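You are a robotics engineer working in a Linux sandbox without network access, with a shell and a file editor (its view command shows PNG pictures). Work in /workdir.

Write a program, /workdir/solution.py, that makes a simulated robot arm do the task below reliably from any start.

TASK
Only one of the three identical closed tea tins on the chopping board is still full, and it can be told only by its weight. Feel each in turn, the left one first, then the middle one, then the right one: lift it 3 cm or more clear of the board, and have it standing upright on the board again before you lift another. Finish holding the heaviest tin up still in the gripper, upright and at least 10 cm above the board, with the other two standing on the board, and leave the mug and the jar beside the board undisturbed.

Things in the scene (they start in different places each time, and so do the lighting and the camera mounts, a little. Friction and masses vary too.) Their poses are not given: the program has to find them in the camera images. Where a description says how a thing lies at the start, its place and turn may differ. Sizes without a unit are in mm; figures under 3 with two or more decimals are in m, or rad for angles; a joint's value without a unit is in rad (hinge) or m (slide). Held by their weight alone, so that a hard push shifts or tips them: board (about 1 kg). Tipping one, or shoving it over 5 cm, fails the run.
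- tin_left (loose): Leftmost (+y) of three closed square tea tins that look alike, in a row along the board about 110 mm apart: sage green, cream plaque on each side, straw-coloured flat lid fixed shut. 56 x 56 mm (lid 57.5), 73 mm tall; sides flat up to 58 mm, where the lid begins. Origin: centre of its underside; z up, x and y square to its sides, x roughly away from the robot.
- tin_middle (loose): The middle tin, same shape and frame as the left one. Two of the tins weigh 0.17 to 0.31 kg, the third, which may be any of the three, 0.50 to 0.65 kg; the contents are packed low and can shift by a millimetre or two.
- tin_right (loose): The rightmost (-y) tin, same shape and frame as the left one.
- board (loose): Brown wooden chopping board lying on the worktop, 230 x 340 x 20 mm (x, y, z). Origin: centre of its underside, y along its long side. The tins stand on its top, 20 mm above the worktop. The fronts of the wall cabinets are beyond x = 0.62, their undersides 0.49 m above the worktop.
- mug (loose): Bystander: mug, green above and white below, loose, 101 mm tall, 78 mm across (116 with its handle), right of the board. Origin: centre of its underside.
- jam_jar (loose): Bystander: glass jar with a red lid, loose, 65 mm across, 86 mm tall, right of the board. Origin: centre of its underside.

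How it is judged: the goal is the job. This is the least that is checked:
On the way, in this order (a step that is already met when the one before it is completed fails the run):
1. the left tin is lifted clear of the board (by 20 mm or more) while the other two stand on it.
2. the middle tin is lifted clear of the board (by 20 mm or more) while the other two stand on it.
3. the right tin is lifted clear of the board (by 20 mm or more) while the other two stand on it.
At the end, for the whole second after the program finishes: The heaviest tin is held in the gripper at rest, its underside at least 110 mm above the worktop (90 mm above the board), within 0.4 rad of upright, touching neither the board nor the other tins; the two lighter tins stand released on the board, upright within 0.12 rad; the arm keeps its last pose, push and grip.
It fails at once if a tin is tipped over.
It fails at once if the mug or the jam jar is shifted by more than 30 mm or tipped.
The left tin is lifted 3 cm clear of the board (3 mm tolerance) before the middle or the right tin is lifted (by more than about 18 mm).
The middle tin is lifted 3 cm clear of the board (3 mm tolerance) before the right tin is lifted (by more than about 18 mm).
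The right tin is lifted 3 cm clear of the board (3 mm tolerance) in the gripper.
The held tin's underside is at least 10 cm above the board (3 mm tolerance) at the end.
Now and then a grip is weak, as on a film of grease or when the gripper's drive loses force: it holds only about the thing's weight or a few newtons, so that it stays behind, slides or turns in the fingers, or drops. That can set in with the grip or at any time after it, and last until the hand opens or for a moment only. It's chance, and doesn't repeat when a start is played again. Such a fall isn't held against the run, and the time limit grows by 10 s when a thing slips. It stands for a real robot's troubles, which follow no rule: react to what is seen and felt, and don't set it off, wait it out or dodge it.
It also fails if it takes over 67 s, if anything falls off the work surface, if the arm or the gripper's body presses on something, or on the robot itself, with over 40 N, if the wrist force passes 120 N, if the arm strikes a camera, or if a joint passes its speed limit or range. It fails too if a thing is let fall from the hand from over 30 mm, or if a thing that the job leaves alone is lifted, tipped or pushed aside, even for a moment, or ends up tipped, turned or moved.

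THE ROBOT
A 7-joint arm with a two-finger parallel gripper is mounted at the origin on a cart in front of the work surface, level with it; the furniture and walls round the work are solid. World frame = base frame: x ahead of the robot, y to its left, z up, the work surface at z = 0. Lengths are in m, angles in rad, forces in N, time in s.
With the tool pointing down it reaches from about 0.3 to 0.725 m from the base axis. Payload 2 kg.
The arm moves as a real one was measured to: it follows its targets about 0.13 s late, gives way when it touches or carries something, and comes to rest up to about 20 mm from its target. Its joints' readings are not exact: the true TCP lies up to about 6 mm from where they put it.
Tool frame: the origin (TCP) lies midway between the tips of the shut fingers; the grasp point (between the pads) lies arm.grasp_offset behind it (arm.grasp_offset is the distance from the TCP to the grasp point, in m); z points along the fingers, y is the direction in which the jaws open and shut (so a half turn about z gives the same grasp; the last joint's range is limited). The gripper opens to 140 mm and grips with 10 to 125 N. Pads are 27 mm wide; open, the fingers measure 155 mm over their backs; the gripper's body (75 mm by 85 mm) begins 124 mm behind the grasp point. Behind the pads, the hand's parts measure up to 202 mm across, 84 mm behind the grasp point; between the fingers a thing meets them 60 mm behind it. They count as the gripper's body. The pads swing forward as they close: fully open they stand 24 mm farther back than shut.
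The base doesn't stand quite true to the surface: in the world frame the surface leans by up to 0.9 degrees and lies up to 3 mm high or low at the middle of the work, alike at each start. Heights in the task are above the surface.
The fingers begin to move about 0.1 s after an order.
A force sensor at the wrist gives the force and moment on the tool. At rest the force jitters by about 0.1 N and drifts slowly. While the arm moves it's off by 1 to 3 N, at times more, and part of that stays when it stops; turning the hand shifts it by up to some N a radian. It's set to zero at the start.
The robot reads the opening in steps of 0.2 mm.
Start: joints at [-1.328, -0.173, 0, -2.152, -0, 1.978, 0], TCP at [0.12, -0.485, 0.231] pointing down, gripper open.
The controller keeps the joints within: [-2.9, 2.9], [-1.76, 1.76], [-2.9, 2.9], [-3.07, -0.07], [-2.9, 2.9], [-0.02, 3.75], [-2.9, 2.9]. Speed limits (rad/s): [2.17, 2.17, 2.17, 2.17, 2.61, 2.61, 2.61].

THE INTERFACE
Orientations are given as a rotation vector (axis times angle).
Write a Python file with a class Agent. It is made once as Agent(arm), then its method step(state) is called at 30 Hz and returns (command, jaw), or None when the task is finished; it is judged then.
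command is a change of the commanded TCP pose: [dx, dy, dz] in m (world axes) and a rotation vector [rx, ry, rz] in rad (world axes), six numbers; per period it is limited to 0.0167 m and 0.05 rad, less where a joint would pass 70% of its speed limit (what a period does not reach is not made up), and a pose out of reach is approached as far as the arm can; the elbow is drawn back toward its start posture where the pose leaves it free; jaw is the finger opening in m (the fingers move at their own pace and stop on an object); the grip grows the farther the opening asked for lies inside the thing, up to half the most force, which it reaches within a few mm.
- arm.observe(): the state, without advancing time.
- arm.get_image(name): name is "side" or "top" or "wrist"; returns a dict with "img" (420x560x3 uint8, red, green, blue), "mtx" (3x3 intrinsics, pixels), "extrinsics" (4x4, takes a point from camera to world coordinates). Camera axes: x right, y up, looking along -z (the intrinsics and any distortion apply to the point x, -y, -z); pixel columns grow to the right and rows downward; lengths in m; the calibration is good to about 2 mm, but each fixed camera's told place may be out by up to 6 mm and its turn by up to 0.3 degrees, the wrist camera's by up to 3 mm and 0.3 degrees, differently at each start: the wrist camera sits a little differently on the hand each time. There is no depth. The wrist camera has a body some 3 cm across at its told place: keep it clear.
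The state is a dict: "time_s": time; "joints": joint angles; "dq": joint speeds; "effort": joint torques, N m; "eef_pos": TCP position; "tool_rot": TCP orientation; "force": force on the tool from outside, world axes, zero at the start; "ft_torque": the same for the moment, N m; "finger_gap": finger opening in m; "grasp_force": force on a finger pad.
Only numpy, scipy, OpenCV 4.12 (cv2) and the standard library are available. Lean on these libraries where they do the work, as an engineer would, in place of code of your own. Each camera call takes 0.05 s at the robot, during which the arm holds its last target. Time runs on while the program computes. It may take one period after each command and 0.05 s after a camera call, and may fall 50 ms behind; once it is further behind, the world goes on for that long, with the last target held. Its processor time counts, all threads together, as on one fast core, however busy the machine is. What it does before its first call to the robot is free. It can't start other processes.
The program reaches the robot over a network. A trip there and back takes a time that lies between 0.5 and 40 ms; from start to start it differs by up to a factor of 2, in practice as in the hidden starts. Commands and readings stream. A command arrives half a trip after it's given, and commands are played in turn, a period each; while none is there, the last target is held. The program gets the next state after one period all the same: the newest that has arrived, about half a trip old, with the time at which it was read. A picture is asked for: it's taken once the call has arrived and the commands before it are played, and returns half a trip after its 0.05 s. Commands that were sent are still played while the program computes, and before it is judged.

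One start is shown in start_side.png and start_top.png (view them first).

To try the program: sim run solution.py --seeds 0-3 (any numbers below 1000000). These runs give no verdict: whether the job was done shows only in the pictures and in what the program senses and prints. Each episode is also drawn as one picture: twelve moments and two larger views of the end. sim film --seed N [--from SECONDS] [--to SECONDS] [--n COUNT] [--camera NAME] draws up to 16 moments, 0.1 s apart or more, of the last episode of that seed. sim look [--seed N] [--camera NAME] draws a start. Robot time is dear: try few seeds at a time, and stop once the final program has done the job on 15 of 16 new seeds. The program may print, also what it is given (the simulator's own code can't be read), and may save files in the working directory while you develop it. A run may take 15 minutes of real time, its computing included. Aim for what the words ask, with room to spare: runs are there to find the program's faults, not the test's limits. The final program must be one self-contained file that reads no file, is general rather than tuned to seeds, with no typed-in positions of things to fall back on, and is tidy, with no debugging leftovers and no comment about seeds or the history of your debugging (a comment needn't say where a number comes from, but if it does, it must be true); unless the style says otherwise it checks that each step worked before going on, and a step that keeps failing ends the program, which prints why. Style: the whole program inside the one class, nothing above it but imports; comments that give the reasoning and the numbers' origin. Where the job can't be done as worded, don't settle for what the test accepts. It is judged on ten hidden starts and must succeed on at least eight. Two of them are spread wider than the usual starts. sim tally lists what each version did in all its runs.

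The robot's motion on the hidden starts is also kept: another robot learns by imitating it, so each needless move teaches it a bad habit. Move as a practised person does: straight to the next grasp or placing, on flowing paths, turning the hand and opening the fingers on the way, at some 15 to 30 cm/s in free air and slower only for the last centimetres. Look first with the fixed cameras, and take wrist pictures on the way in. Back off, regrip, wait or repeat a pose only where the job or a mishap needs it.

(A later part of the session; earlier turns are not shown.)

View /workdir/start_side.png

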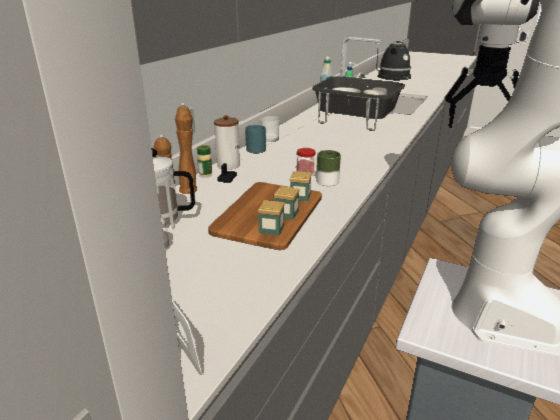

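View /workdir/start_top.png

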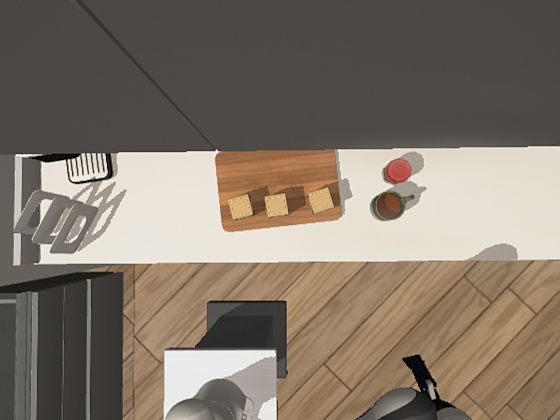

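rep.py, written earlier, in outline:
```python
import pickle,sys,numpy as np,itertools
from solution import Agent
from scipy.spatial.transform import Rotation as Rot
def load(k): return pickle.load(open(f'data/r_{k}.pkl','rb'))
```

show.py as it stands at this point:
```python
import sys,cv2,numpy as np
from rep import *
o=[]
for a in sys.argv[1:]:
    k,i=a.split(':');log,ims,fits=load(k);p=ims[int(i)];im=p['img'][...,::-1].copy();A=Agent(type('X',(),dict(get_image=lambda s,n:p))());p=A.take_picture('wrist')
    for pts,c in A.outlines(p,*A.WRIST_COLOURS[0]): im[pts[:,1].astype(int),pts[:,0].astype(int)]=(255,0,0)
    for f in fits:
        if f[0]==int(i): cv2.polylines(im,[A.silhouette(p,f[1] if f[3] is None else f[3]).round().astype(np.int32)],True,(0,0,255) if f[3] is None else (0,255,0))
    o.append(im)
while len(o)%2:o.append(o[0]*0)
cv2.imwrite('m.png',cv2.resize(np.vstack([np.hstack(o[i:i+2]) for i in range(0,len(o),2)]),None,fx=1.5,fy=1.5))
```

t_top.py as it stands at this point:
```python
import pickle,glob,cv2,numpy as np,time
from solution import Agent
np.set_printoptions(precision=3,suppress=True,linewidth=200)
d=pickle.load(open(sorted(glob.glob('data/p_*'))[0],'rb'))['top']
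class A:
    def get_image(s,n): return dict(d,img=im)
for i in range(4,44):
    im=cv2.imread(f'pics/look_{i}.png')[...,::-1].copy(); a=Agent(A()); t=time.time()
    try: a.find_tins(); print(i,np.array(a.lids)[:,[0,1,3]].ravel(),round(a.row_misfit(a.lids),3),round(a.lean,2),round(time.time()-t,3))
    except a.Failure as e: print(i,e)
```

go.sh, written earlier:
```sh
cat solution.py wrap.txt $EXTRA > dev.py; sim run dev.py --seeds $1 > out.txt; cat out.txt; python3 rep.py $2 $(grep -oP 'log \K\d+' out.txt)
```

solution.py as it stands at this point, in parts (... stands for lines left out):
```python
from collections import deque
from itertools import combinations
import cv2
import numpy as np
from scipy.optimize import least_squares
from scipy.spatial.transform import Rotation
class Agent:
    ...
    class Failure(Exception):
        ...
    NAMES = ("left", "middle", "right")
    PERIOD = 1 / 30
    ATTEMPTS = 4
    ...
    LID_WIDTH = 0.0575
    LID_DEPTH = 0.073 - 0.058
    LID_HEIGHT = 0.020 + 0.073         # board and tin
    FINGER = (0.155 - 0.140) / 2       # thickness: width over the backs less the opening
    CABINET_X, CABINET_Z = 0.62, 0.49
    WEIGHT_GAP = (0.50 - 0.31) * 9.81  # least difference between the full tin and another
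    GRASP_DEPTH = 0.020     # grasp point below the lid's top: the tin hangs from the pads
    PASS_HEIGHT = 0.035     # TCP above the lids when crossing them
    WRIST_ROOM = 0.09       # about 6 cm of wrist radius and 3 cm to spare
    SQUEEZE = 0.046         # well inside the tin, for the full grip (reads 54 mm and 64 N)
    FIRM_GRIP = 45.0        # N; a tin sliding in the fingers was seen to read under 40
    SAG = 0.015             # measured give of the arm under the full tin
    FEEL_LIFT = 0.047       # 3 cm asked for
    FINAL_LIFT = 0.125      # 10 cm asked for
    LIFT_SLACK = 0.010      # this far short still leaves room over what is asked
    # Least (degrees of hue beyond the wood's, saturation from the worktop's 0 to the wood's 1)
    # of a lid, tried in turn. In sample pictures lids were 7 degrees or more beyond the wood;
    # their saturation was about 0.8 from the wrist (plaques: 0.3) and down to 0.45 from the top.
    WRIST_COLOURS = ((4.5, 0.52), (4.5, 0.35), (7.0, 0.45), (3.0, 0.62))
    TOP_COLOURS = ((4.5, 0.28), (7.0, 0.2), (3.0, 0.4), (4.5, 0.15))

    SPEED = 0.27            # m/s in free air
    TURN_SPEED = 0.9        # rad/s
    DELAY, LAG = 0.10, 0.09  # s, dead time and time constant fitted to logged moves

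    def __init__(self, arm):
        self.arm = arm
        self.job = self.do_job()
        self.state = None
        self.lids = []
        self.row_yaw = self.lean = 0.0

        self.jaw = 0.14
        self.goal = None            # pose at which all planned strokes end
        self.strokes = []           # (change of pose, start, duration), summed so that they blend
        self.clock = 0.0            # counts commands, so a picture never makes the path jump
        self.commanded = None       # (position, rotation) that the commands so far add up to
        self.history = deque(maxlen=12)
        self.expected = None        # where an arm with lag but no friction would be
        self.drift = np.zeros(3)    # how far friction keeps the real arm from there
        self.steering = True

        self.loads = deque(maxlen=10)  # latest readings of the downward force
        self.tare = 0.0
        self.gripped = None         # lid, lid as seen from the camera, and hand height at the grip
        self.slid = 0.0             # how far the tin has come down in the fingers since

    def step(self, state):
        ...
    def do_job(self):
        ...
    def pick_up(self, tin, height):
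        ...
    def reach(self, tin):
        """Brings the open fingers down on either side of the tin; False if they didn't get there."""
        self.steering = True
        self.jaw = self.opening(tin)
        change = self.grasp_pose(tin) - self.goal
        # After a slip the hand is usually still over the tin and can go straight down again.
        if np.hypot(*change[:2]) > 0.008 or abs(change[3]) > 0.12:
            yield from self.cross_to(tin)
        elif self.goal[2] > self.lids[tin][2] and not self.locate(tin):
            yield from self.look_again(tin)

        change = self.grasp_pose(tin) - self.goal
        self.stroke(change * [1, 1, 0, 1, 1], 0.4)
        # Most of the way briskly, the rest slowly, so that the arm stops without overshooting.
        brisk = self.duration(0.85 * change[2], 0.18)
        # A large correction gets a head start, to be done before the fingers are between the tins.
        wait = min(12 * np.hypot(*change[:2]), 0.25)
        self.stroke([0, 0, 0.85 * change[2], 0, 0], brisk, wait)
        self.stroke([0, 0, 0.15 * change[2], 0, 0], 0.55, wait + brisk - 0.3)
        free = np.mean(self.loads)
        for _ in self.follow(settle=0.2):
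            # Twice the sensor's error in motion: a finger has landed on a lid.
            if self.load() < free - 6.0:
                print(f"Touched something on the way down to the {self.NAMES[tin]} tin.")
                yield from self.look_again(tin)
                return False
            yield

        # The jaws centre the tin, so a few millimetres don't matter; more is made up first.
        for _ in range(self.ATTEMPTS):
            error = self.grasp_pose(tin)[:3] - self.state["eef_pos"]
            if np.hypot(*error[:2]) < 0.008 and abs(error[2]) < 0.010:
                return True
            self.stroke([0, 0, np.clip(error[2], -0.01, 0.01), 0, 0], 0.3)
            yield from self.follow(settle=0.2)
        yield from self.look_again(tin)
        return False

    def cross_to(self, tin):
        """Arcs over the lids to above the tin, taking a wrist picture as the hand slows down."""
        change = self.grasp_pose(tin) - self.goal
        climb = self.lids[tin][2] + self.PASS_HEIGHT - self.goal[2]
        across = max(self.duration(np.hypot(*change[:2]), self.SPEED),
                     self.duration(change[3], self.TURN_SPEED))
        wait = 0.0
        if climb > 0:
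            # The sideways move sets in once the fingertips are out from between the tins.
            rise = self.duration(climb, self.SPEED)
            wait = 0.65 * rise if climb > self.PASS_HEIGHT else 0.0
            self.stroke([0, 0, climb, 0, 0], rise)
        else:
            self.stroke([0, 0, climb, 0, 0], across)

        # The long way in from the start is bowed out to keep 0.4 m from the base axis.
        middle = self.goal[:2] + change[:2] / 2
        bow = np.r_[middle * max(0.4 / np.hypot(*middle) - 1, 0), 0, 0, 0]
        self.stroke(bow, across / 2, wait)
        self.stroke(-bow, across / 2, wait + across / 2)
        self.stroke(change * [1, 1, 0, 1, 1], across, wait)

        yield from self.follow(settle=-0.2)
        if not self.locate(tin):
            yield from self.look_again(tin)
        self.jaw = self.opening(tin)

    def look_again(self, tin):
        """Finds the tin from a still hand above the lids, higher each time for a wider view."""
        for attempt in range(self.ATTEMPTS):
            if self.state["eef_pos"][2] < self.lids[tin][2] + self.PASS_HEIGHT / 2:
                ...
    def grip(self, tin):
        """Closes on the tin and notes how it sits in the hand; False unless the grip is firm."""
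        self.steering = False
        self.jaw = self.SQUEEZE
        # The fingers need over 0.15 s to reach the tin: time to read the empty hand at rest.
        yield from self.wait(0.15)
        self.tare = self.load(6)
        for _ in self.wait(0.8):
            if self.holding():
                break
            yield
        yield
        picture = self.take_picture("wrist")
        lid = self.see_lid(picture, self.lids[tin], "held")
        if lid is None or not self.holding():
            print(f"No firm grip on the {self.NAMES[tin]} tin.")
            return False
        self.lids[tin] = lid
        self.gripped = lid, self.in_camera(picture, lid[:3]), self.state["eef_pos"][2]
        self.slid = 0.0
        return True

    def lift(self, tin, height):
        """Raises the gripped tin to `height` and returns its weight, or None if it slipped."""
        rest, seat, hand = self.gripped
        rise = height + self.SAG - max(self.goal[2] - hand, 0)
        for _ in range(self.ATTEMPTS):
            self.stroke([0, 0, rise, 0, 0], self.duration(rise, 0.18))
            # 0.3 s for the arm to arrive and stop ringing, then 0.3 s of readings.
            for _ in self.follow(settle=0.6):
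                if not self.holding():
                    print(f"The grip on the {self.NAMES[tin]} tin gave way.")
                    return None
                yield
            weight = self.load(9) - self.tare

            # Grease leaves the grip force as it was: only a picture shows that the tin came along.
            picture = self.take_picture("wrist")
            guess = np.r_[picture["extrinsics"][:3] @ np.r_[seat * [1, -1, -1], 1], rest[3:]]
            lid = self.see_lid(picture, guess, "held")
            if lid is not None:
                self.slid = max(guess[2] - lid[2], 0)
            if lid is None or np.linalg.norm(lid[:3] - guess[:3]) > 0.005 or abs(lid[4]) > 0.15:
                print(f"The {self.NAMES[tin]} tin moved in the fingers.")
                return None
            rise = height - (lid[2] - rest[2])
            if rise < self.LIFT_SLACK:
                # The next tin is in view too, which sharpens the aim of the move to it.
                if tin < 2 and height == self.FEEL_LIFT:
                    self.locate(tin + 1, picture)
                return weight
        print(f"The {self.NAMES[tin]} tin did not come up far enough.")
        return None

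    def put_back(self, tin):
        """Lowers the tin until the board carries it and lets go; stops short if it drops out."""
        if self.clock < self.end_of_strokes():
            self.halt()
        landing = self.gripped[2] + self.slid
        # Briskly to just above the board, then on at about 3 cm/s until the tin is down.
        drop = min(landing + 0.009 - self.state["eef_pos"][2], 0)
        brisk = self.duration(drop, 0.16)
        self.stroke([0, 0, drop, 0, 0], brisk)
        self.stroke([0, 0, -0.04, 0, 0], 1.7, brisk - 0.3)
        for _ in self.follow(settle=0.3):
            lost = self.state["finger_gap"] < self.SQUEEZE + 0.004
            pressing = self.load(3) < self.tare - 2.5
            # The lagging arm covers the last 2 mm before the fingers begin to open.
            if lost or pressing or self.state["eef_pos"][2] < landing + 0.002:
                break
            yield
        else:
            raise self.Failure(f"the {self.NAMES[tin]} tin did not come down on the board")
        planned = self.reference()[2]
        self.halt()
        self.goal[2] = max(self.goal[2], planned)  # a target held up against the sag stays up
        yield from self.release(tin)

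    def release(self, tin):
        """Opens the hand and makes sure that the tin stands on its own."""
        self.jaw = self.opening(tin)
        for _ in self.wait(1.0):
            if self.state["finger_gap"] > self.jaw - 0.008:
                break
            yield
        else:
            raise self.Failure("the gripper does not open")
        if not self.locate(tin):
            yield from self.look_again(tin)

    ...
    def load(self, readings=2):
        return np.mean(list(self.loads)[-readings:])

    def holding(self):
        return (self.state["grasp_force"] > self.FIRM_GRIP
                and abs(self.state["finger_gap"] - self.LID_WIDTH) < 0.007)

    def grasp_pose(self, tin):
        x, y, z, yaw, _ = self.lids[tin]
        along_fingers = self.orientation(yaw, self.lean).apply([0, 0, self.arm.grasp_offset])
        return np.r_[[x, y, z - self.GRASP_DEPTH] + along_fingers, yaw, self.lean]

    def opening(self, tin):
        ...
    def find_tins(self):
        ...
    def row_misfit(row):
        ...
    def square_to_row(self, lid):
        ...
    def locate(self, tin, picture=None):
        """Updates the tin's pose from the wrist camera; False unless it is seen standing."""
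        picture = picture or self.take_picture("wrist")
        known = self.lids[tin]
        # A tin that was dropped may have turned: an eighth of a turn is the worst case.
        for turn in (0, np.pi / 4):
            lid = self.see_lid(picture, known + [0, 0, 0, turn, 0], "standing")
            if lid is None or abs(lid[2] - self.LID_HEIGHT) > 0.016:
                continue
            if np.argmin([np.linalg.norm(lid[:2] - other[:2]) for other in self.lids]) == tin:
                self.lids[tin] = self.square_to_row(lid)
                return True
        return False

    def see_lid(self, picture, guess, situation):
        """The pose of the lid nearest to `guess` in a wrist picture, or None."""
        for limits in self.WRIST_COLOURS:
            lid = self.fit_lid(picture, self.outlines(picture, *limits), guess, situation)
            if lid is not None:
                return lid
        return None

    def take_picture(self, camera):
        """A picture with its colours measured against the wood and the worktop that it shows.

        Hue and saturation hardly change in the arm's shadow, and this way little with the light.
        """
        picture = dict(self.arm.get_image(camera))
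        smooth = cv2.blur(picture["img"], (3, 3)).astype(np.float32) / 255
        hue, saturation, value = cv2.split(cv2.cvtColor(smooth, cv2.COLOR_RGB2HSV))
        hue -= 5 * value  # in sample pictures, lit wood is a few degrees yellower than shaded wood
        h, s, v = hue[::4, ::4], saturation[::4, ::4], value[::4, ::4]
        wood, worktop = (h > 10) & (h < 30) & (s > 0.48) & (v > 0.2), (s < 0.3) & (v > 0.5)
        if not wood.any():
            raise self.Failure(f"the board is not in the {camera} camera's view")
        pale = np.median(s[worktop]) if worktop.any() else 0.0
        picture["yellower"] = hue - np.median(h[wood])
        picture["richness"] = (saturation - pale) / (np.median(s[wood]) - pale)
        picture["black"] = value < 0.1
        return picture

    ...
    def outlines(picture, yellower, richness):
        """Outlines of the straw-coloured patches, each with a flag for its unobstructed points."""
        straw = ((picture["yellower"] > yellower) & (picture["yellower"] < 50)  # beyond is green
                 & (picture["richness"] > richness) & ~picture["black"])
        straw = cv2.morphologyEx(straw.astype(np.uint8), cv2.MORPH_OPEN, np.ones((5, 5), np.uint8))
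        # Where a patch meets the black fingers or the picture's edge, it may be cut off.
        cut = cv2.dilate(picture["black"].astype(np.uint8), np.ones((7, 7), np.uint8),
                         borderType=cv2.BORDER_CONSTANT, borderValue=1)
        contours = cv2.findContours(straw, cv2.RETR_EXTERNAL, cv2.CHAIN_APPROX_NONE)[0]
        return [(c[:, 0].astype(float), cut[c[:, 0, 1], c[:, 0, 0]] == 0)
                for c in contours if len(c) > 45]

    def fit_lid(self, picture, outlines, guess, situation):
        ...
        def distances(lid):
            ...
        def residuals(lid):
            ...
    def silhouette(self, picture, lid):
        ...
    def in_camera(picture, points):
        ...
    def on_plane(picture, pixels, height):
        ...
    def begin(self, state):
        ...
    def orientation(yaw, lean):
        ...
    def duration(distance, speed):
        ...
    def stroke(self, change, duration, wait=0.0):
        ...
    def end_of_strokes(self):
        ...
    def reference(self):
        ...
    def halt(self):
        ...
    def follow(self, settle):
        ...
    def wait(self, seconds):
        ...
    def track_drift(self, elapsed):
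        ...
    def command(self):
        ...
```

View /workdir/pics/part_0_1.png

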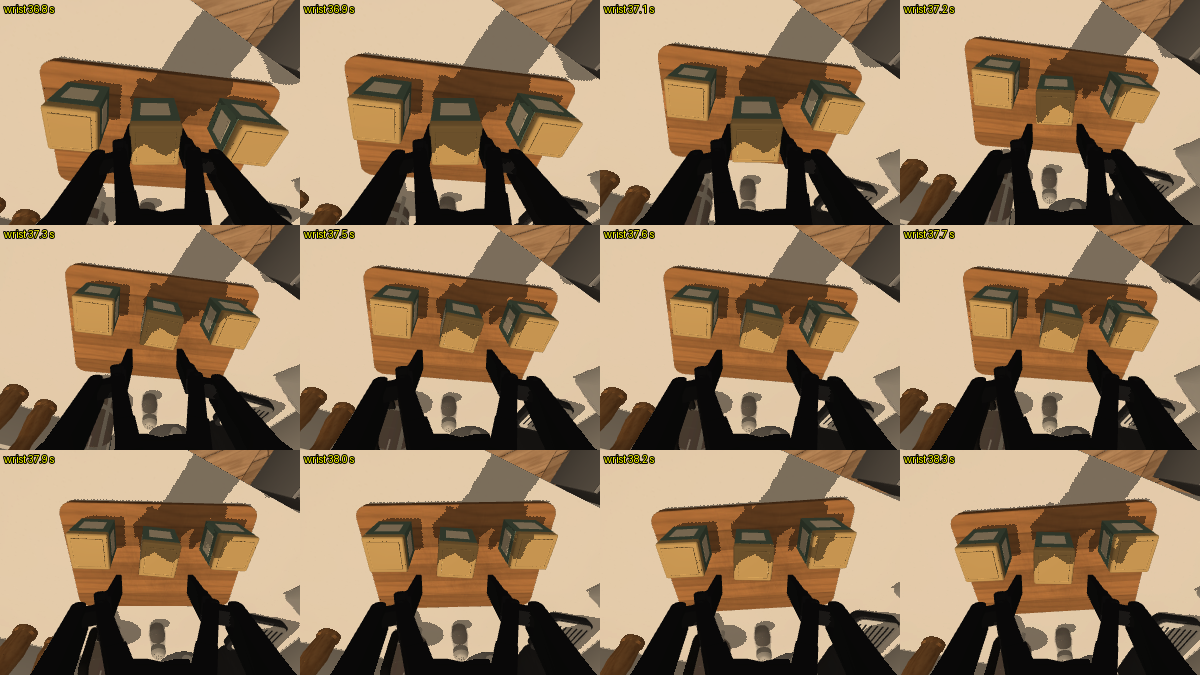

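```bash
cd /workdir; python3 - <<'E'
s=open('/workdir/solution.py').read()
def rep(a,b):
    global s
    assert s.count(a)==1,a
    s=s.replace(a,b)
a=s.index("    def put_back"); b=s.index("    def release")
s=s[:a]+'''    def put_back(self, tin):
        """Lowers the tin until the board carries it and lets go; stops short if it drops out."""
        if self.clock < self.end_of_strokes():
            self.halt()
        landing = self.gripped[2]
        # Briskly to just above the board, then on at 3 cm/s until the tin is down.
        drop = min(landing + self.slid + 0.009 - self.state["eef_pos"][2], 0)
        brisk, creep = self.duration(drop, 0.16), self.slid + 0.04
        self.stroke([0, 0, drop, 0, 0], brisk)
        self.stroke([0, 0, -creep, 0, 0], self.duration(creep, 0.03), brisk - 0.3)
        braked = self.clock + 0.4
        for _ in self.follow(settle=0.3):
            above = self.state["eef_pos"][2] - landing
            lost = self.state["finger_gap"] < self.SQUEEZE + 0.004
            # A tin that has slid lands early, by at most the 4 cm that the pads overlap it.
            # Braking a lift feels like pressing too, and must not open the hand in mid-air.
            pressing = self.load(3) < self.tare - 2.5 and above < 0.04 and self.clock > braked
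            # The lagging arm covers the last 2 mm before the fingers begin to open.
            if lost or pressing or above < 0.002:
                break
            yield
        else:
            raise self.Failure(f"the {self.NAMES[tin]} tin did not come down on the board")
        planned = self.reference()[2]
        self.halt()
        self.goal[2] = max(self.goal[2], planned)  # a target held up against the sag stays up
        yield from self.release(tin)

'''+s[b:]
a=s.index("    def lift"); b=s.index("    def put_back")
s=s[:a]+'''    def lift(self, tin, height):
        """Raises the gripped tin to `height` and returns its weight, or None if it slipped."""
        rest, seat, hand = self.gripped
        rise = height + self.SAG - max(self.goal[2] - hand, 0)
        for _ in range(self.ATTEMPTS):
            self.stroke([0, 0, rise, 0, 0], self.duration(rise, 0.18))
            weak = 0
            # 0.3 s for the arm to arrive and stop ringing, then 0.3 s of readings.
            for _ in self.follow(settle=0.6):
                # A dip shorter than 0.1 s may have done no harm: the picture will tell.
                weak = 0 if self.holding() else weak + 1
                if weak == 3:
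                    print(f"The grip on the {self.NAMES[tin]} tin gave way.")
                    return None
                yield
            weight = self.load(9) - self.tare

            # The tin should sit in the wrist picture just as it did when it was gripped.
            picture = self.take_picture("wrist")
            guess = np.r_[picture["extrinsics"][:3] @ np.r_[seat * [1, -1, -1], 1], rest[3:]]
            lid = self.see_lid(picture, guess, "held")
            if lid is not None:
                self.slid = max(guess[2] - lid[2], 0)
            yield
            if (lid is None or np.linalg.norm(lid[:3] - guess[:3]) > 0.005 or abs(lid[4]) > 0.15
                    or not self.holding()):
                print(f"The {self.NAMES[tin]} tin moved in the fingers.")
                return None
            rise = height - (lid[2] - rest[2])
            if rise < self.LIFT_SLACK:
                # The next tin is in view too, which sharpens the aim of the move to it.
                if tin < 2 and height == self.FEEL_LIFT:
                    self.locate(tin + 1, picture)
                return weight
        print(f"The {self.NAMES[tin]} tin did not come up far enough.")
        return None

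'''+s[b:]
rep('''        self.steering = True
        self.jaw = self.opening(tin)
        change = self.grasp_pose(tin) - self.goal
        # After a slip the hand is usually still over the tin and can go straight down again.
''','''        self.jaw = self.opening(tin)
        # After a slip the hand is usually still around the tin, or can go straight down to it.
        if self.in_place(tin):
            return True
        self.steering = True
        change = self.grasp_pose(tin) - self.goal
''')
rep('''        # The jaws centre the tin, so a few millimetres don't matter; more is made up first.
        for _ in range(self.ATTEMPTS):
            error = self.grasp_pose(tin)[:3] - self.state["eef_pos"]
            if np.hypot(*error[:2]) < 0.008 and abs(error[2]) < 0.010:
                return True
            self.stroke([0, 0, np.clip(error[2], -0.01, 0.01), 0, 0], 0.3)
''','''        # If the arm has stopped short, the height is made up here and the rest by the steering.
        for _ in range(self.ATTEMPTS):
            if self.in_place(tin):
                return True
            short = self.grasp_pose(tin)[2] - self.state["eef_pos"][2]
            self.stroke([0, 0, np.clip(short, -0.01, 0.01), 0, 0], 0.3)
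''')
rep('''    def grasp_pose(self''','''    def in_place(self, tin):
        """Whether the hand can close now: the jaws centre and square a tin that is a little off."""
        pose = self.grasp_pose(tin)
        error = pose[:3] - self.state["eef_pos"]
        return max(np.hypot(*error[:2]), abs(error[2])) < 0.008 and abs(pose[3] - self.goal[3]) < 0.12

    def grasp_pose(self''')
rep("self.wait(0.8)","self.wait(0.5)")
rep('''            if lid is None or abs(lid[2] - self.LID_HEIGHT) > 0.016:
                continue
            if np.argmin([np.linalg.norm(lid[:2] - other[:2]) for other in self.lids]) == tin:
''','''            # Surface and arm are each a few millimetres out; a tin on its side is 16 mm lower.
            if lid is not None and abs(lid[2] - self.LID_HEIGHT) < 0.015:
''')
rep('''            if lid is not None:
                return lid
        return None
''','''            # Farther off than half the tins' spacing, it is a neighbour's.
            if lid is not None and np.linalg.norm(lid[:2] - guess[:2]) < 0.055:
                return lid
        return None
''')
rep('''        known = self.lids[tin]
''','''        known = self.lids[tin]
''')
open('/workdir/solution.py','w').write(s)
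E
cat > marg.py <<'E'
from rep import *
import glob,collections
for k in sys.argv[1:] or [f[7:-4] for f in sorted(glob.glob('data/r_*'))]:
    log,ims,fits=load(k);C=collections.Counter();n=0
    sets=list(Agent.WRIST_COLOURS)+[(3,.52),(6.5,.52),(4.5,.65),(4.5,.42)]
    for i,g,sit,r,c in fits[::2]:
        if sit=='distant' or r is None: continue
        A=Agent(type('X',(),dict(get_image=lambda s,n:ims[i]))());p=A.take_picture('wrist');n+=1
        for L in sets:
            q=A.fit_lid(p,A.outlines(p,*L),g,sit); C[L]+=q is not None and np.linalg.norm(q[:3]-r[:3])<.003
    print(k,n,[int(C[L]) for L in sets])
E
python3 marg.py; bash go.sh 100-107 > b1.txt; grep -v -E "^ +[0-9.]+ |drawn" b1.txt; grep -oP "maxlat \K[0-9.]+" b1.txt | sort -n | tail -5
```

```text
101061323 9 [9, 9, 9, 9, 9, 9, 9, 9]
196638438 7 [7, 7, 7, 7, 7, 7, 6, 7]
201409123 7 [7, 7, 7, 7, 7, 7, 7, 7]
210442215 8 [8, 8, 6, 8, 8, 8, 8, 8]
211440914 8 [8, 8, 7, 8, 7, 7, 7, 8]
317064874 16 [16, 13, 14, 16, 16, 16, 16, 16]
321359947 18 [18, 15, 7, 18, 17, 12, 18, 18]
93880453 8 [8, 8, 4, 8, 8, 7, 8, 8]
95460217 8 [8, 8, 7, 8, 8, 7, 8, 8]
96394332 8 [8, 7, 8, 8, 8, 8, 8, 8]
9937756296 0 [0, 0, 0, 0, 0, 0, 0, 0]
9962772052 8 [8, 8, 7, 8, 7, 7, 7, 8]
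seed 100: ran (23.79 s)
  peaks (forces smoothed over 0.04 s; joint_speed as a share of its limit): {'wrist_N': 7.0, 'joint_speed': 0.42}
  printed:
    Weights [1.3 5.3 2.4] N: holding the middle tin.
    log 486065723
seed 101: ran (23.46 s)
  peaks (forces smoothed over 0.04 s; joint_speed as a share of its limit): {'wrist_N': 8.97, 'joint_speed': 0.48}
  printed:
    Weights [2.6 5.7 2. ] N: holding the middle tin.
    log 476415720
seed 102: ran (23.58 s)
  peaks (forces smoothed over 0.04 s; joint_speed as a share of its limit): {'wrist_N': 8.85, 'joint_speed': 0.67}
  printed:
    Weights [6.3 2.2 2.5] N: holding the left tin.
    log 473743537
seed 103: ran (23.6 s)
  peaks (forces smoothed over 0.04 s; joint_speed as a share of its limit): {'wrist_N': 7.3, 'joint_speed': 0.27}
  printed:
    The grip on the right tin gave way.
    Weights [5.9 1.7 2.7] N: holding the left tin.
    log 475139358
seed 104: ran (22.58 s)
  peaks (forces smoothed over 0.04 s; joint_speed as a share of its limit): {'wrist_N': 7.84, 'joint_speed': 0.36}
  printed:
    The grip on the left tin gave way.
    Weights [1.9 2.4 6.2] N: holding the right tin.
    log 515165258
seed 105: ran (19.11 s)
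  peaks (forces smoothed over 0.04 s; joint_speed as a share of its limit): {'wrist_N': 7.67, 'joint_speed': 0.4}
  printed:
    Weights [1.9 2.9 5.6] N: holding the right tin.
    log 516122230
seed 106: ran (23.86 s)
  peaks (forces smoothed over 0.04 s; joint_speed as a share of its limit): {'wrist_N': 7.24, 'joint_speed': 0.34}
  printed:
    Weights [2.7 5.5 1.8] N: holding the middle tin.
    log 518666298
seed 107: ran (23.34 s)
  peaks (forces smoothed over 0.04 s; joint_speed as a share of its limit): {'wrist_N': 7.41, 'joint_speed': 0.69}
  printed:
    Weights [5.7 2.4 2.7] N: holding the left tin.
    log 529391154
8 run
== 486065723 T 22.5 fits failed [(1, 'standing'), (1, 'standing'), (1, 'standing')] maxcpu 0.016 maxdt 0.10
   inhand [1.0, 0.9, 2.0, 0.7] z [84 90 91 90 87 91 92 90 93]
== 476415720 T 22.1 fits failed [] maxcpu 0.016 maxdt 0.10
   inhand [0.5, 0.1, 0.2, 1.0] z [90 88 92 92 87 91 91 91 90]
== 473743537 T 22.3 fits failed [] maxcpu 0.016 maxdt 0.10
   inhand [0.4, 0.3, 0.2, 0.3] z [88 85 88 88 83 88 86 87 87]
== 475139358 T 22.3 fits failed [] maxcpu 0.016 maxdt 0.10
   inhand [1.8, 2.2, 0.6, 1.6] z [91 90 90 90 91 91 92 91 92 90]
== 515165258 T 21.3 fits failed [] maxcpu 0.020 maxdt 0.10
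   inhand [1.9, 1.1, 1.8, 0.8] z [87 90 88 90 91 88 90 91]
== 516122230 T 17.8 fits failed [(0, 'distant')] maxcpu 0.020 maxdt 0.10
   inhand [0.5, 0.2, 0.4, 0.2] z [88 87 89 88 86 90 88]
== 518666298 T 22.6 fits failed [(9, 'standing'), (9, 'standing'), (9, 'standing'), (9, 'standing'), (9, 'standing'), (9, 'standing'), (9, 'standing'), (9, 'standing')] maxcpu 0.020 maxdt 0.10
   inhand [0.3, 1.1, 3.8, 3.4] z [88 92 91 91 84 91 90 91 90]
== 529391154 T 22.0 fits failed [] maxcpu 0.016 maxdt 0.10
   inhand [0.3, 0.2, 0.1, 0.7] z [87 87 88 89 84 88 88 89 87]
3.6
3.8
3.9
5.7
5.7
```

```bash
cd /workdir; python3 show.py 486065723:1 518666298:9 518666298:11 518666298:15; cp m.png m1.png; python3 - <<'E'
from rep import *
import cv2,glob
for k in '529391154 473743537 196638438 518666298'.split():
    log=load(k)[0];dq=np.array([l['dq'] for l in log])/[2.17,2.17,2.17,2.17,2.61,2.61,2.61];i,j=np.unravel_index(abs(dq).argmax(),dq.shape)
    print(k,abs(dq).max(0)*100,log[i]['time_s'],log[i]['tag'],np.degrees(log[-1]['lids'][:,3]),'q',np.array([l['joints'] for l in log]).min(0),np.array([l['joints'] for l in log]).max(0))
    print([np.degrees((Rot.from_rotvec(l['tool_rot'])*Agent.orientation(*l['ref'][3:]).inv()).as_rotvec()) for a,l in zip(log,log[1:]) if l['tag']=='grip' and a['tag']!='grip'])
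    print([(round(l['time_s'],2),round(l['grasp_force'])) for l in log if l['tag'] in('lift','put_back') and l['grasp_force']<58])
o=[cv2.resize(cv2.imread(glob.glob(f'pics/film_*_{s}.png')[-1])[675:],None,fx=.66,fy=.66) for s in range(100,108)]
cv2.imwrite('m.png',np.vstack([np.hstack(o[i:i+2]) for i in range(0,8,2)]))
E
python3 rep.py 518666298 -v | grep pic
```

View /workdir/m1.png

View /workdir/m.png

```text
529391154 [25.3 24.8 32.8 28.7 22.6 23.8 68.6] 12.9417 cross_to [13.2 -5.4 11.1] q [-1.3 -0.6 -0.3 -2.7 -0.   2.  -1. ] [-0.1  0.1  0.3 -2.2  0.5  2.9  0. ]
[array([ 0.7,  0.6, -0.9]), array([0. , 0.5, 0.6]), array([-0.1,  0.9, -0.2]), array([0.2, 0.4, 0. ])]
[]
473743537 [21.5 28.2 28.  26.3 27.  21.5 67. ] 13.1667 cross_to [-19.6 -25.6 -10. ] q [-1.3 -0.5 -0.2 -2.7 -0.5  2.  -0.2] [ 0.   0.2  0.6 -2.2  0.2  2.9  0.9]
[array([0.2, 1. , 0.4]), array([0.5, 0.7, 0.3]), array([-0.1,  0.6, -0.2]), array([0.3, 0.9, 0.3])]
[]
196638438 [22.8 22.4 23.4 29.1 11.7 20.  57.2] 7.1333 cross_to [ 1.9 21.3  0.7] q [-1.3 -0.4 -0.1 -2.6 -0.   2.  -1.3] [-0.4  0.3  0.2 -2.   0.5  2.8  0. ]
[array([-0. ,  0.9, -0.1]), array([-0.1,  1.1, -0. ]), array([-0.2,  0.9,  0.3])]
[]
518666298 [22.5 23.7 21.7 27.1 27.  23.2 33.5] 13.0667 cross_to [-16.1 -18.3 -19.3] q [-1.3 -0.5 -0.1 -2.7 -0.3  2.  -0.1] [-0.1  0.1  0.5 -2.2  0.2  2.9  0.6]
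[array([0.2, 0.8, 0.4]), array([0.2, 0.6, 0.6]), array([-0.2,  0.8, -0.2]), array([0.4, 0.5, 0.6])]
[]
   pic 0 0.0 distant (array([ 505.8, -223.3,   93. ,   72.1,   -0. ]), array([ 0.5, -0.3,  0. ,  1.2, -0. ]))
   pic 0 0.0 distant (array([ 507.6, -116.3,   93. ,   71.3,    0. ]), array([0.2, 0.3, 0. , 0.7, 0. ]))
   pic 0 0.0 distant (array([540.1,  -7.9,  93. ,  77. ,   0. ]), array([0.3, 0.9, 0. , 3.8, 0. ]))
   pic 1 2.6 standing (array([549. ,  -2.4,  87.9, -16.2,   0. ]), array([ 8.9,  5.6, -5.1, -3.3,  0. ]))
   pic 2 4.2 held (array([549.2,  -0.3,  94.4, -15.6,   3.1]), array([0.2, 2. , 6.5, 0.6, 3.1]))
   pic 3 5.6 held (array([556.2,  -0.7, 147.1, -16.3,   3.8]), array([-0.1, -0.3, -0.2, -0.7,  0.7]))
   pic 3 5.6 standing (array([ 515.3, -111.6,   92.1,  -17.8,    0. ]), array([ 7.8,  4.7, -0.9,  0.9,  0. ]))
   pic 4 6.8 standing (array([548.3,  -0.1,  91.2, -16.1,   0. ]), array([-1. ,  0.3, -3.3, -0.5, -3.1]))
   pic 5 7.9 standing (array([ 515.6, -110.9,   90.7,  -18.8,    0. ]), array([ 0.3,  0.7, -1.5, -1. ,  0. ]))
   pic 6 9.4 held (array([ 515.5, -109.3,   94.9,  -18.2,    4.3]), array([-0.1,  1.7,  4.3,  0.6,  4.3]))
   pic 7 10.8 held (array([ 519.7, -111.8,  140.5,  -18.1,    3.8]), array([ 0.3, -0.4, -1. ,  0.2, -0.5]))
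   pic 7 10.8 standing (array([ 519. , -226.4,   84.1,  -18.3,    0. ]), array([13.2, -3.2, -8.9, -0.4,  0. ]))
   pic 8 12.1 standing (array([ 513.9, -109.5,   91.3,  -18.3,    0. ]), array([-1.6, -0.3, -3.7, -0. , -4.3]))
   pic 9 13.1 standing None
   pic 9 13.1 standing None
   pic 9 13.1 standing None
   pic 9 13.1 standing None
   pic 9 13.1 standing None
   pic 9 13.1 standing None
   pic 9 13.1 standing None
   pic 9 13.1 standing None
   pic 10 13.7 standing (array([ 514.6, -220. ,   89.8,  -19. ,    0. ]), array([-4.4,  6.4,  5.7, -0.7,  0. ]))
   pic 11 15.3 held (array([ 514.6, -218.1,   95.8,  -19.3,    4. ]), array([-0. ,  1.8,  6. , -0.3,  4. ]))
   pic 12 16.6 held (array([ 524.4, -218.9,  147.7,  -19.5,    2.2]), array([ 2.3, -0.6, -3. , -0.2, -1.8]))
   pic 13 18.1 standing (array([ 518.1, -219.3,   91. ,  -19.3,    0. ]), array([ 3.5, -1.2, -4.9, -0. , -3.9]))
   pic 14 19.1 standing (array([ 513.1, -108.8,   90.2,  -18. ,    0. ]), array([-0.8,  0.7, -1. ,  0.3,  0. ]))
   pic 15 20.6 held (array([ 511.8, -110. ,   95.6,  -18.3,    4.8]), array([-1.2, -1.1,  5.3, -0.3,  4.8]))
   pic 16 22.4 held (array([ 515.7, -115.9,  216.5,  -18.4,    3.7]), array([ 1.7, -1. , -2.8, -0.1, -1.1]))
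```

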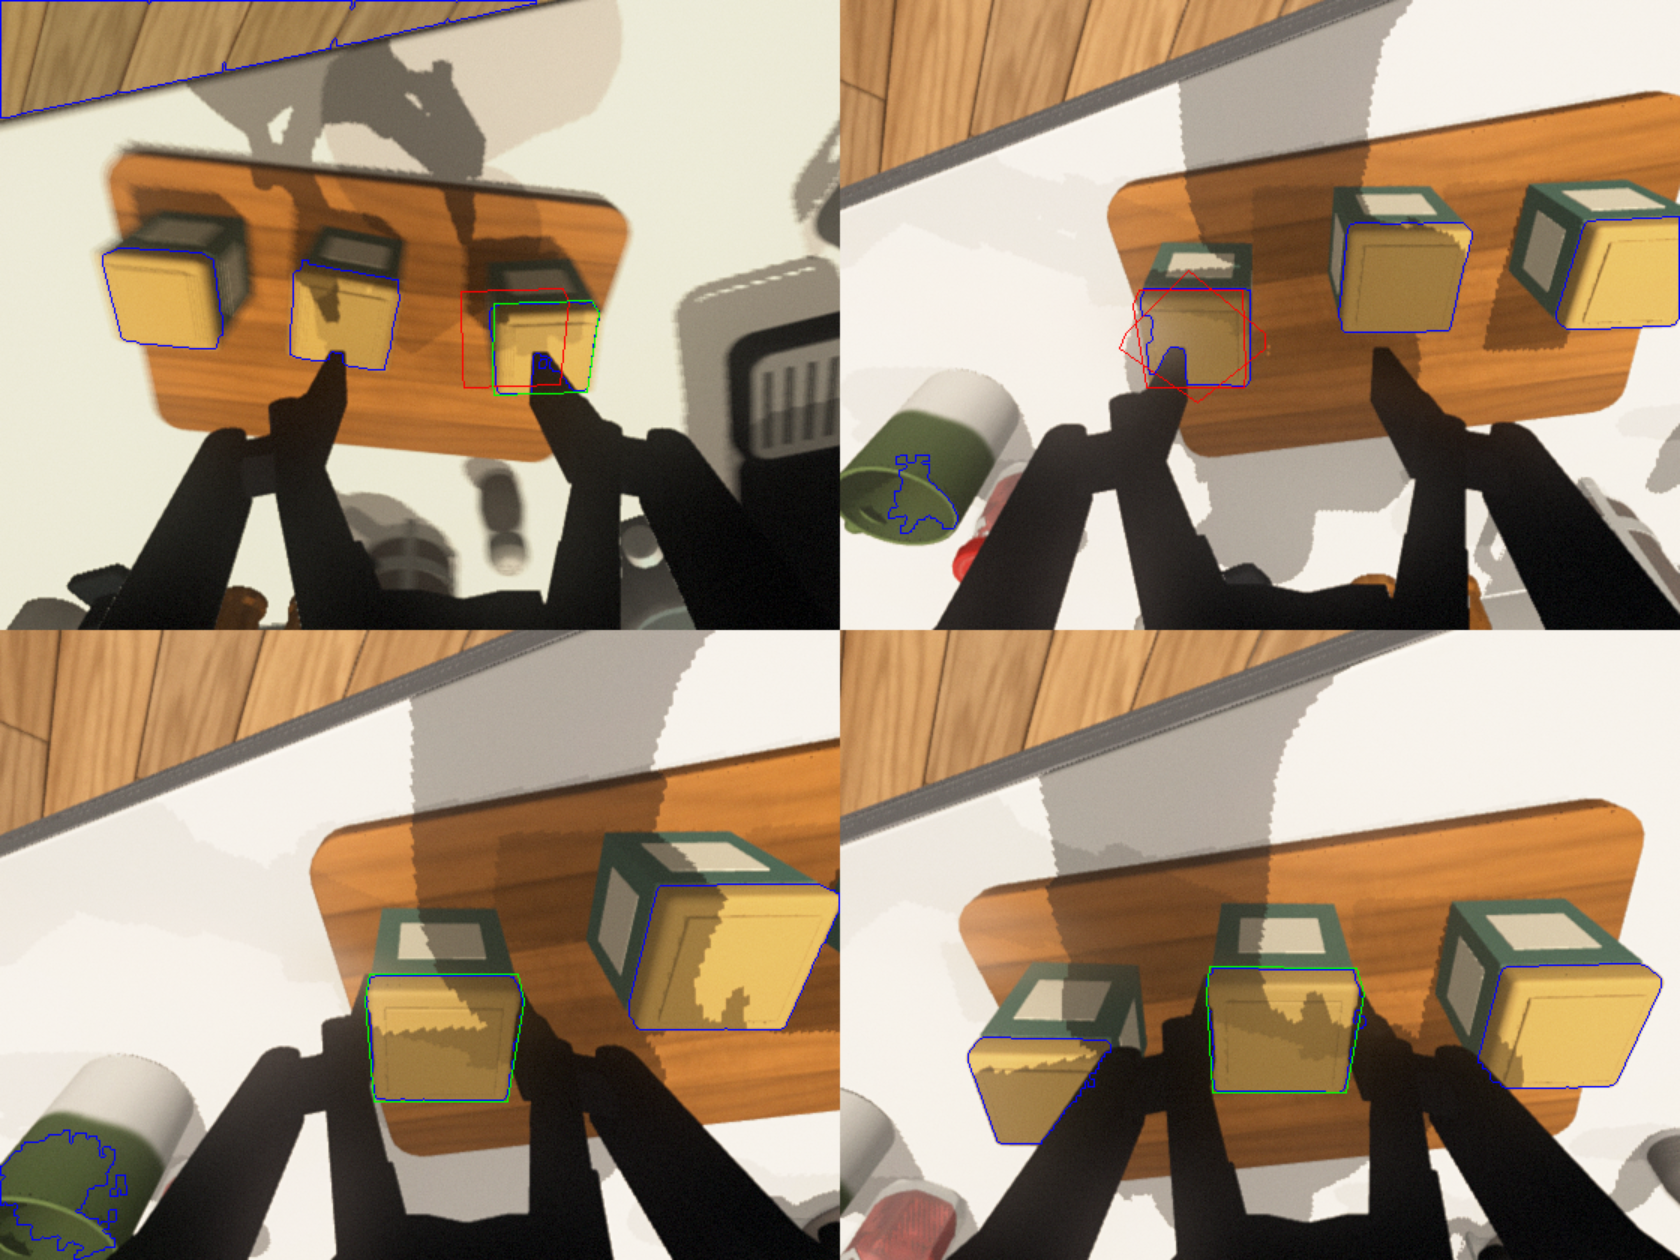

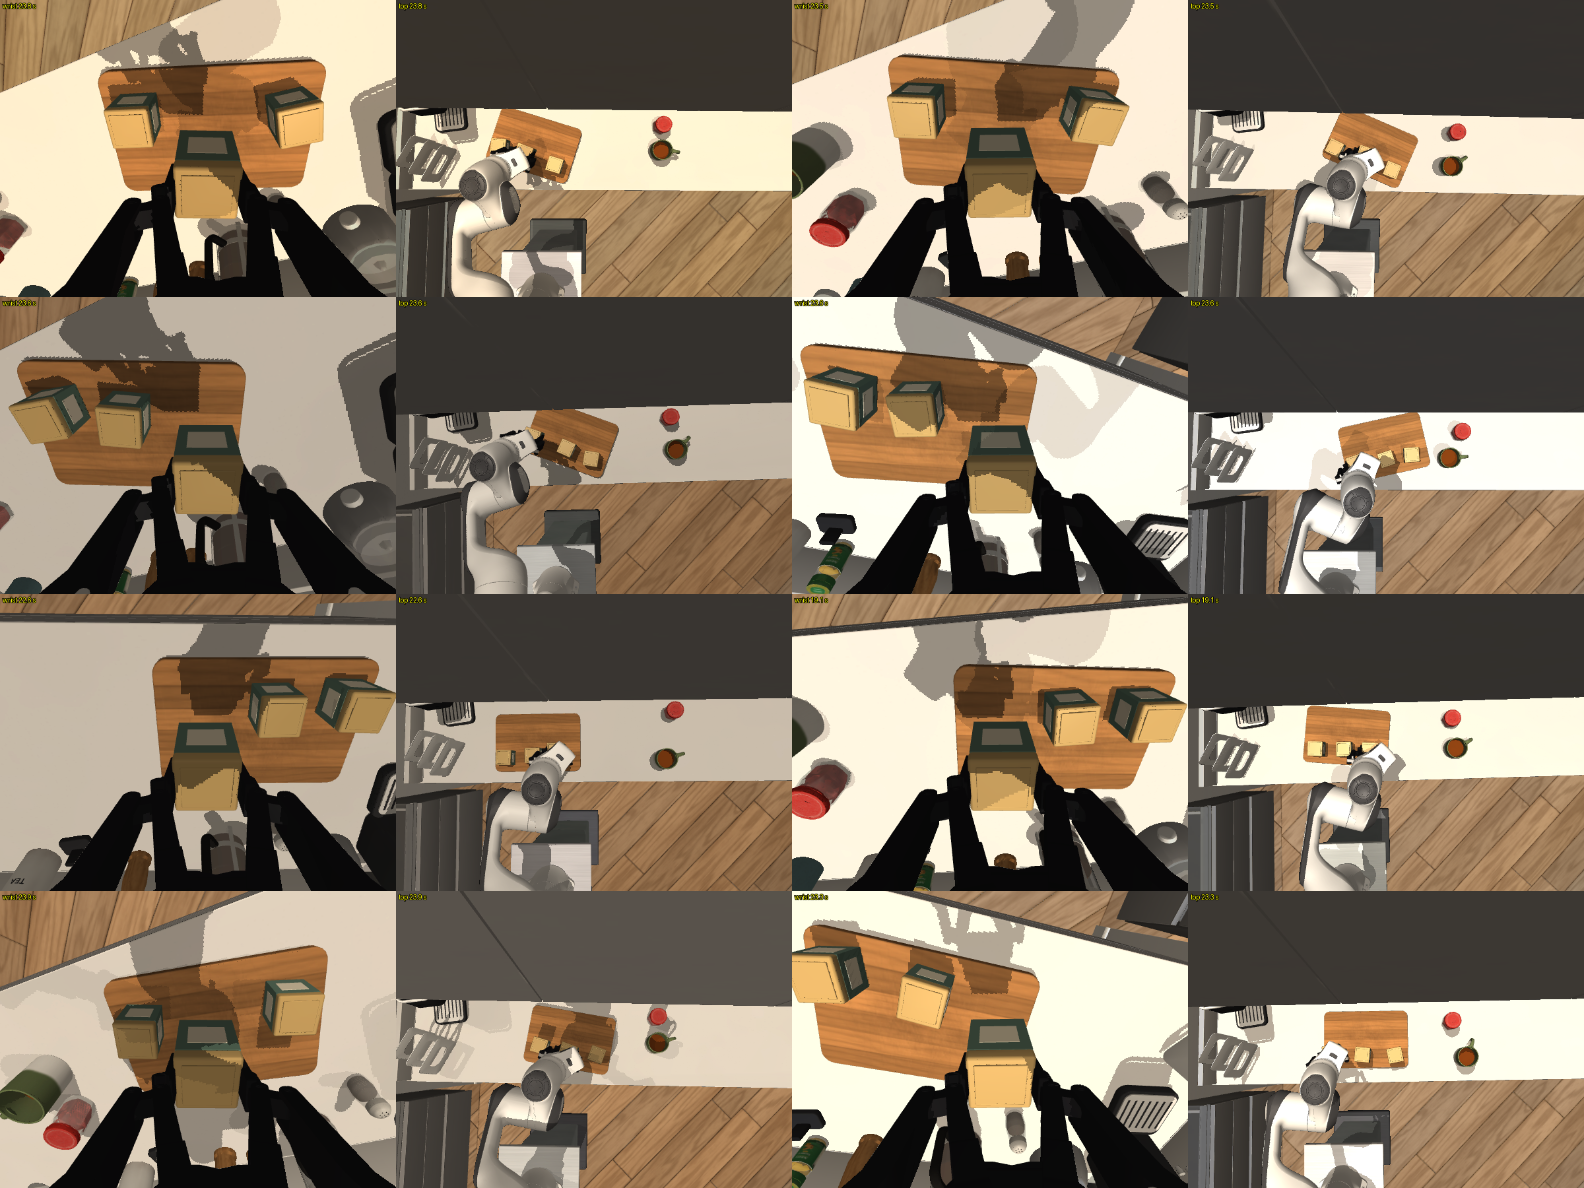

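```bash
cd /workdir; python3 - <<'E'
s=open('/workdir/solution.py').read()
def rep(a,b):
    global s
    assert s.count(a)==1,a
    s=s.replace(a,b)
rep('''        yield from self.follow(settle=-0.2)
        if not self.locate(tin):
            yield from self.look_again(tin)
''','''        # If a finger hides too much of the lid in the first picture, it has passed by the second.
        yield from self.follow(settle=-0.15)
        if not self.locate(tin):
            yield from self.follow(settle=0.05)
            if not self.locate(tin):
                yield from self.look_again(tin)
''')
rep('''        across = max(self.duration(np.hypot(*change[:2]), self.SPEED),
                     self.duration(change[3], self.TURN_SPEED))
''','''        # The last joint makes the part of the turn that the swing of the base doesn't.
        start, end = self.goal[:2], self.goal[:2] + change[:2]
        swing = np.arctan2(end[1], end[0]) - np.arctan2(start[1], start[0])
        across = max(self.duration(np.hypot(*change[:2]), self.SPEED),
                     self.duration(change[3] - swing, self.TURN_SPEED))
''')
rep("middle = self.goal[:2] + change[:2] / 2","middle = (start + end) / 2")
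rep("TURN_SPEED = 0.9        # rad/s","TURN_SPEED = 0.9        # rad/s, a third of the last joint's limit")
rep('''            if (lid is None or np.linalg.norm(lid[:3] - guess[:3]) > 0.005 or abs(lid[4]) > 0.15
                    or not self.holding()):
''','''            if lid is None or self.has_shifted(picture, guess, lid) or not self.holding():
''')
rep('''    def take_picture''','''    def has_shifted(self, picture, before, after):
        """Whether a held lid has slid by about 5 mm or turned, going by its bounds in pixels."""
        old, new = self.silhouette(picture, before), self.silhouette(picture, after)
        shift = np.r_[new.min(0) - old.min(0), new.max(0) - old.max(0)]
        return np.abs(shift).max() > 7 or abs(after[4]) > 0.2

    def take_picture''')
rep('''        picture["black"] = value < 0.1
''','''        picture["value"] = value
''')
rep('''        straw = ((picture["yellower"] > yellower) & (picture["yellower"] < 50)  # beyond is green
                 & (picture["richness"] > richness) & ~picture["black"])
''','''        # Far beyond the wood's hue is a tin's green side; dimmer than any lid, a finger in glare.
        straw = ((picture["yellower"] > yellower) & (picture["yellower"] < 50)
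                 & (picture["richness"] > richness) & (picture["value"] > 0.2))
''')
rep('''cv2.dilate(picture["black"].astype''','''cv2.dilate((picture["value"] < 0.12).astype''')
open('/workdir/solution.py','w').write(s)
E
cat > m2.py <<'E'
from rep import *
import glob,cv2
for k in [f[7:-4] for f in sorted(glob.glob('data/r_*'))]:
    log,ims,fits=load(k);seen=set();bad=[];px=[];vs=[];pg=None
    for i,g,sit,r,c in fits:
        if sit=='distant' or (i,sit) in seen: continue
        seen.add((i,sit))
        A=Agent(type('X',(),dict(get_image=lambda s,n:ims[i]))());p=A.take_picture('wrist')
        q=A.see_lid(p,g,sit)
        if q is None: bad.append((i,sit));continue
        m=np.zeros((420,560),np.uint8);o=A.silhouette(p,q);cv2.fillConvexPoly(m,o.astype(np.int32),1);m=cv2.erode(m,np.ones((7,7)))
        if sit=='held':
            vs.append(np.percentile(p['value'][m>0],2))
            if g[2]>.11: a=A.silhouette(p,g);px.append(abs(np.r_[o.min(0)-a.min(0),o.max(0)-a.max(0)]).max())
    print(k,bad,np.array(px),'minV %.2f'%min(vs,default=1))
E
python3 m2.py; python3 t_top.py | grep -c "no row"
```

```text
101061323 [] [0.9 1.3 1.6 1.3] minV 0.34
196638438 [] [0.8 1.2 0.6 0.5] minV 0.25
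201409123 [] [1.6 1.4 1.2 1.5] minV 0.23
210442215 [] [1.  0.8 0.7 1. ] minV 0.42
211440914 [] [1.  0.6 0.6 1.5] minV 0.40
317064874 [] [67.1  1.3  0.8  1.   1.   1.6  1. ] minV 0.31
321359947 [] [63.8  0.6  1.   1.5  0.9  1.6  0.7] minV 0.39
473743537 [] [1.1 0.6 1.  1. ] minV 0.36
475139358 [] [1.4 1.6 1.6 1.4] minV 0.28
476415720 [] [1.2 0.9 0.8 1.5] minV 0.26
486065723 [(1, 'standing')] [1.5 0.7 1.4 0.9] minV 0.27
515165258 [] [1.2 0.9 3.1 3.5] minV 0.39
516122230 [] [1.2 0.9 1.  1.2] minV 0.24
518666298 [(9, 'standing')] [0.9 1.1 1.5 1.9] minV 0.38
529391154 [] [1.9 0.9 1.5 1.1] minV 0.25
93880453 [] [0.6 1.2 1.7 1. ] minV 0.39
95460217 [] [1.4 0.9 1.3 1.1] minV 0.32
96394332 [] [1.9 1.  1.  1.8] minV 0.31
9937756296 [] [] minV 1.00
9962772052 [] [1.3 2.6 1.  1.5] minV 0.36
0
```

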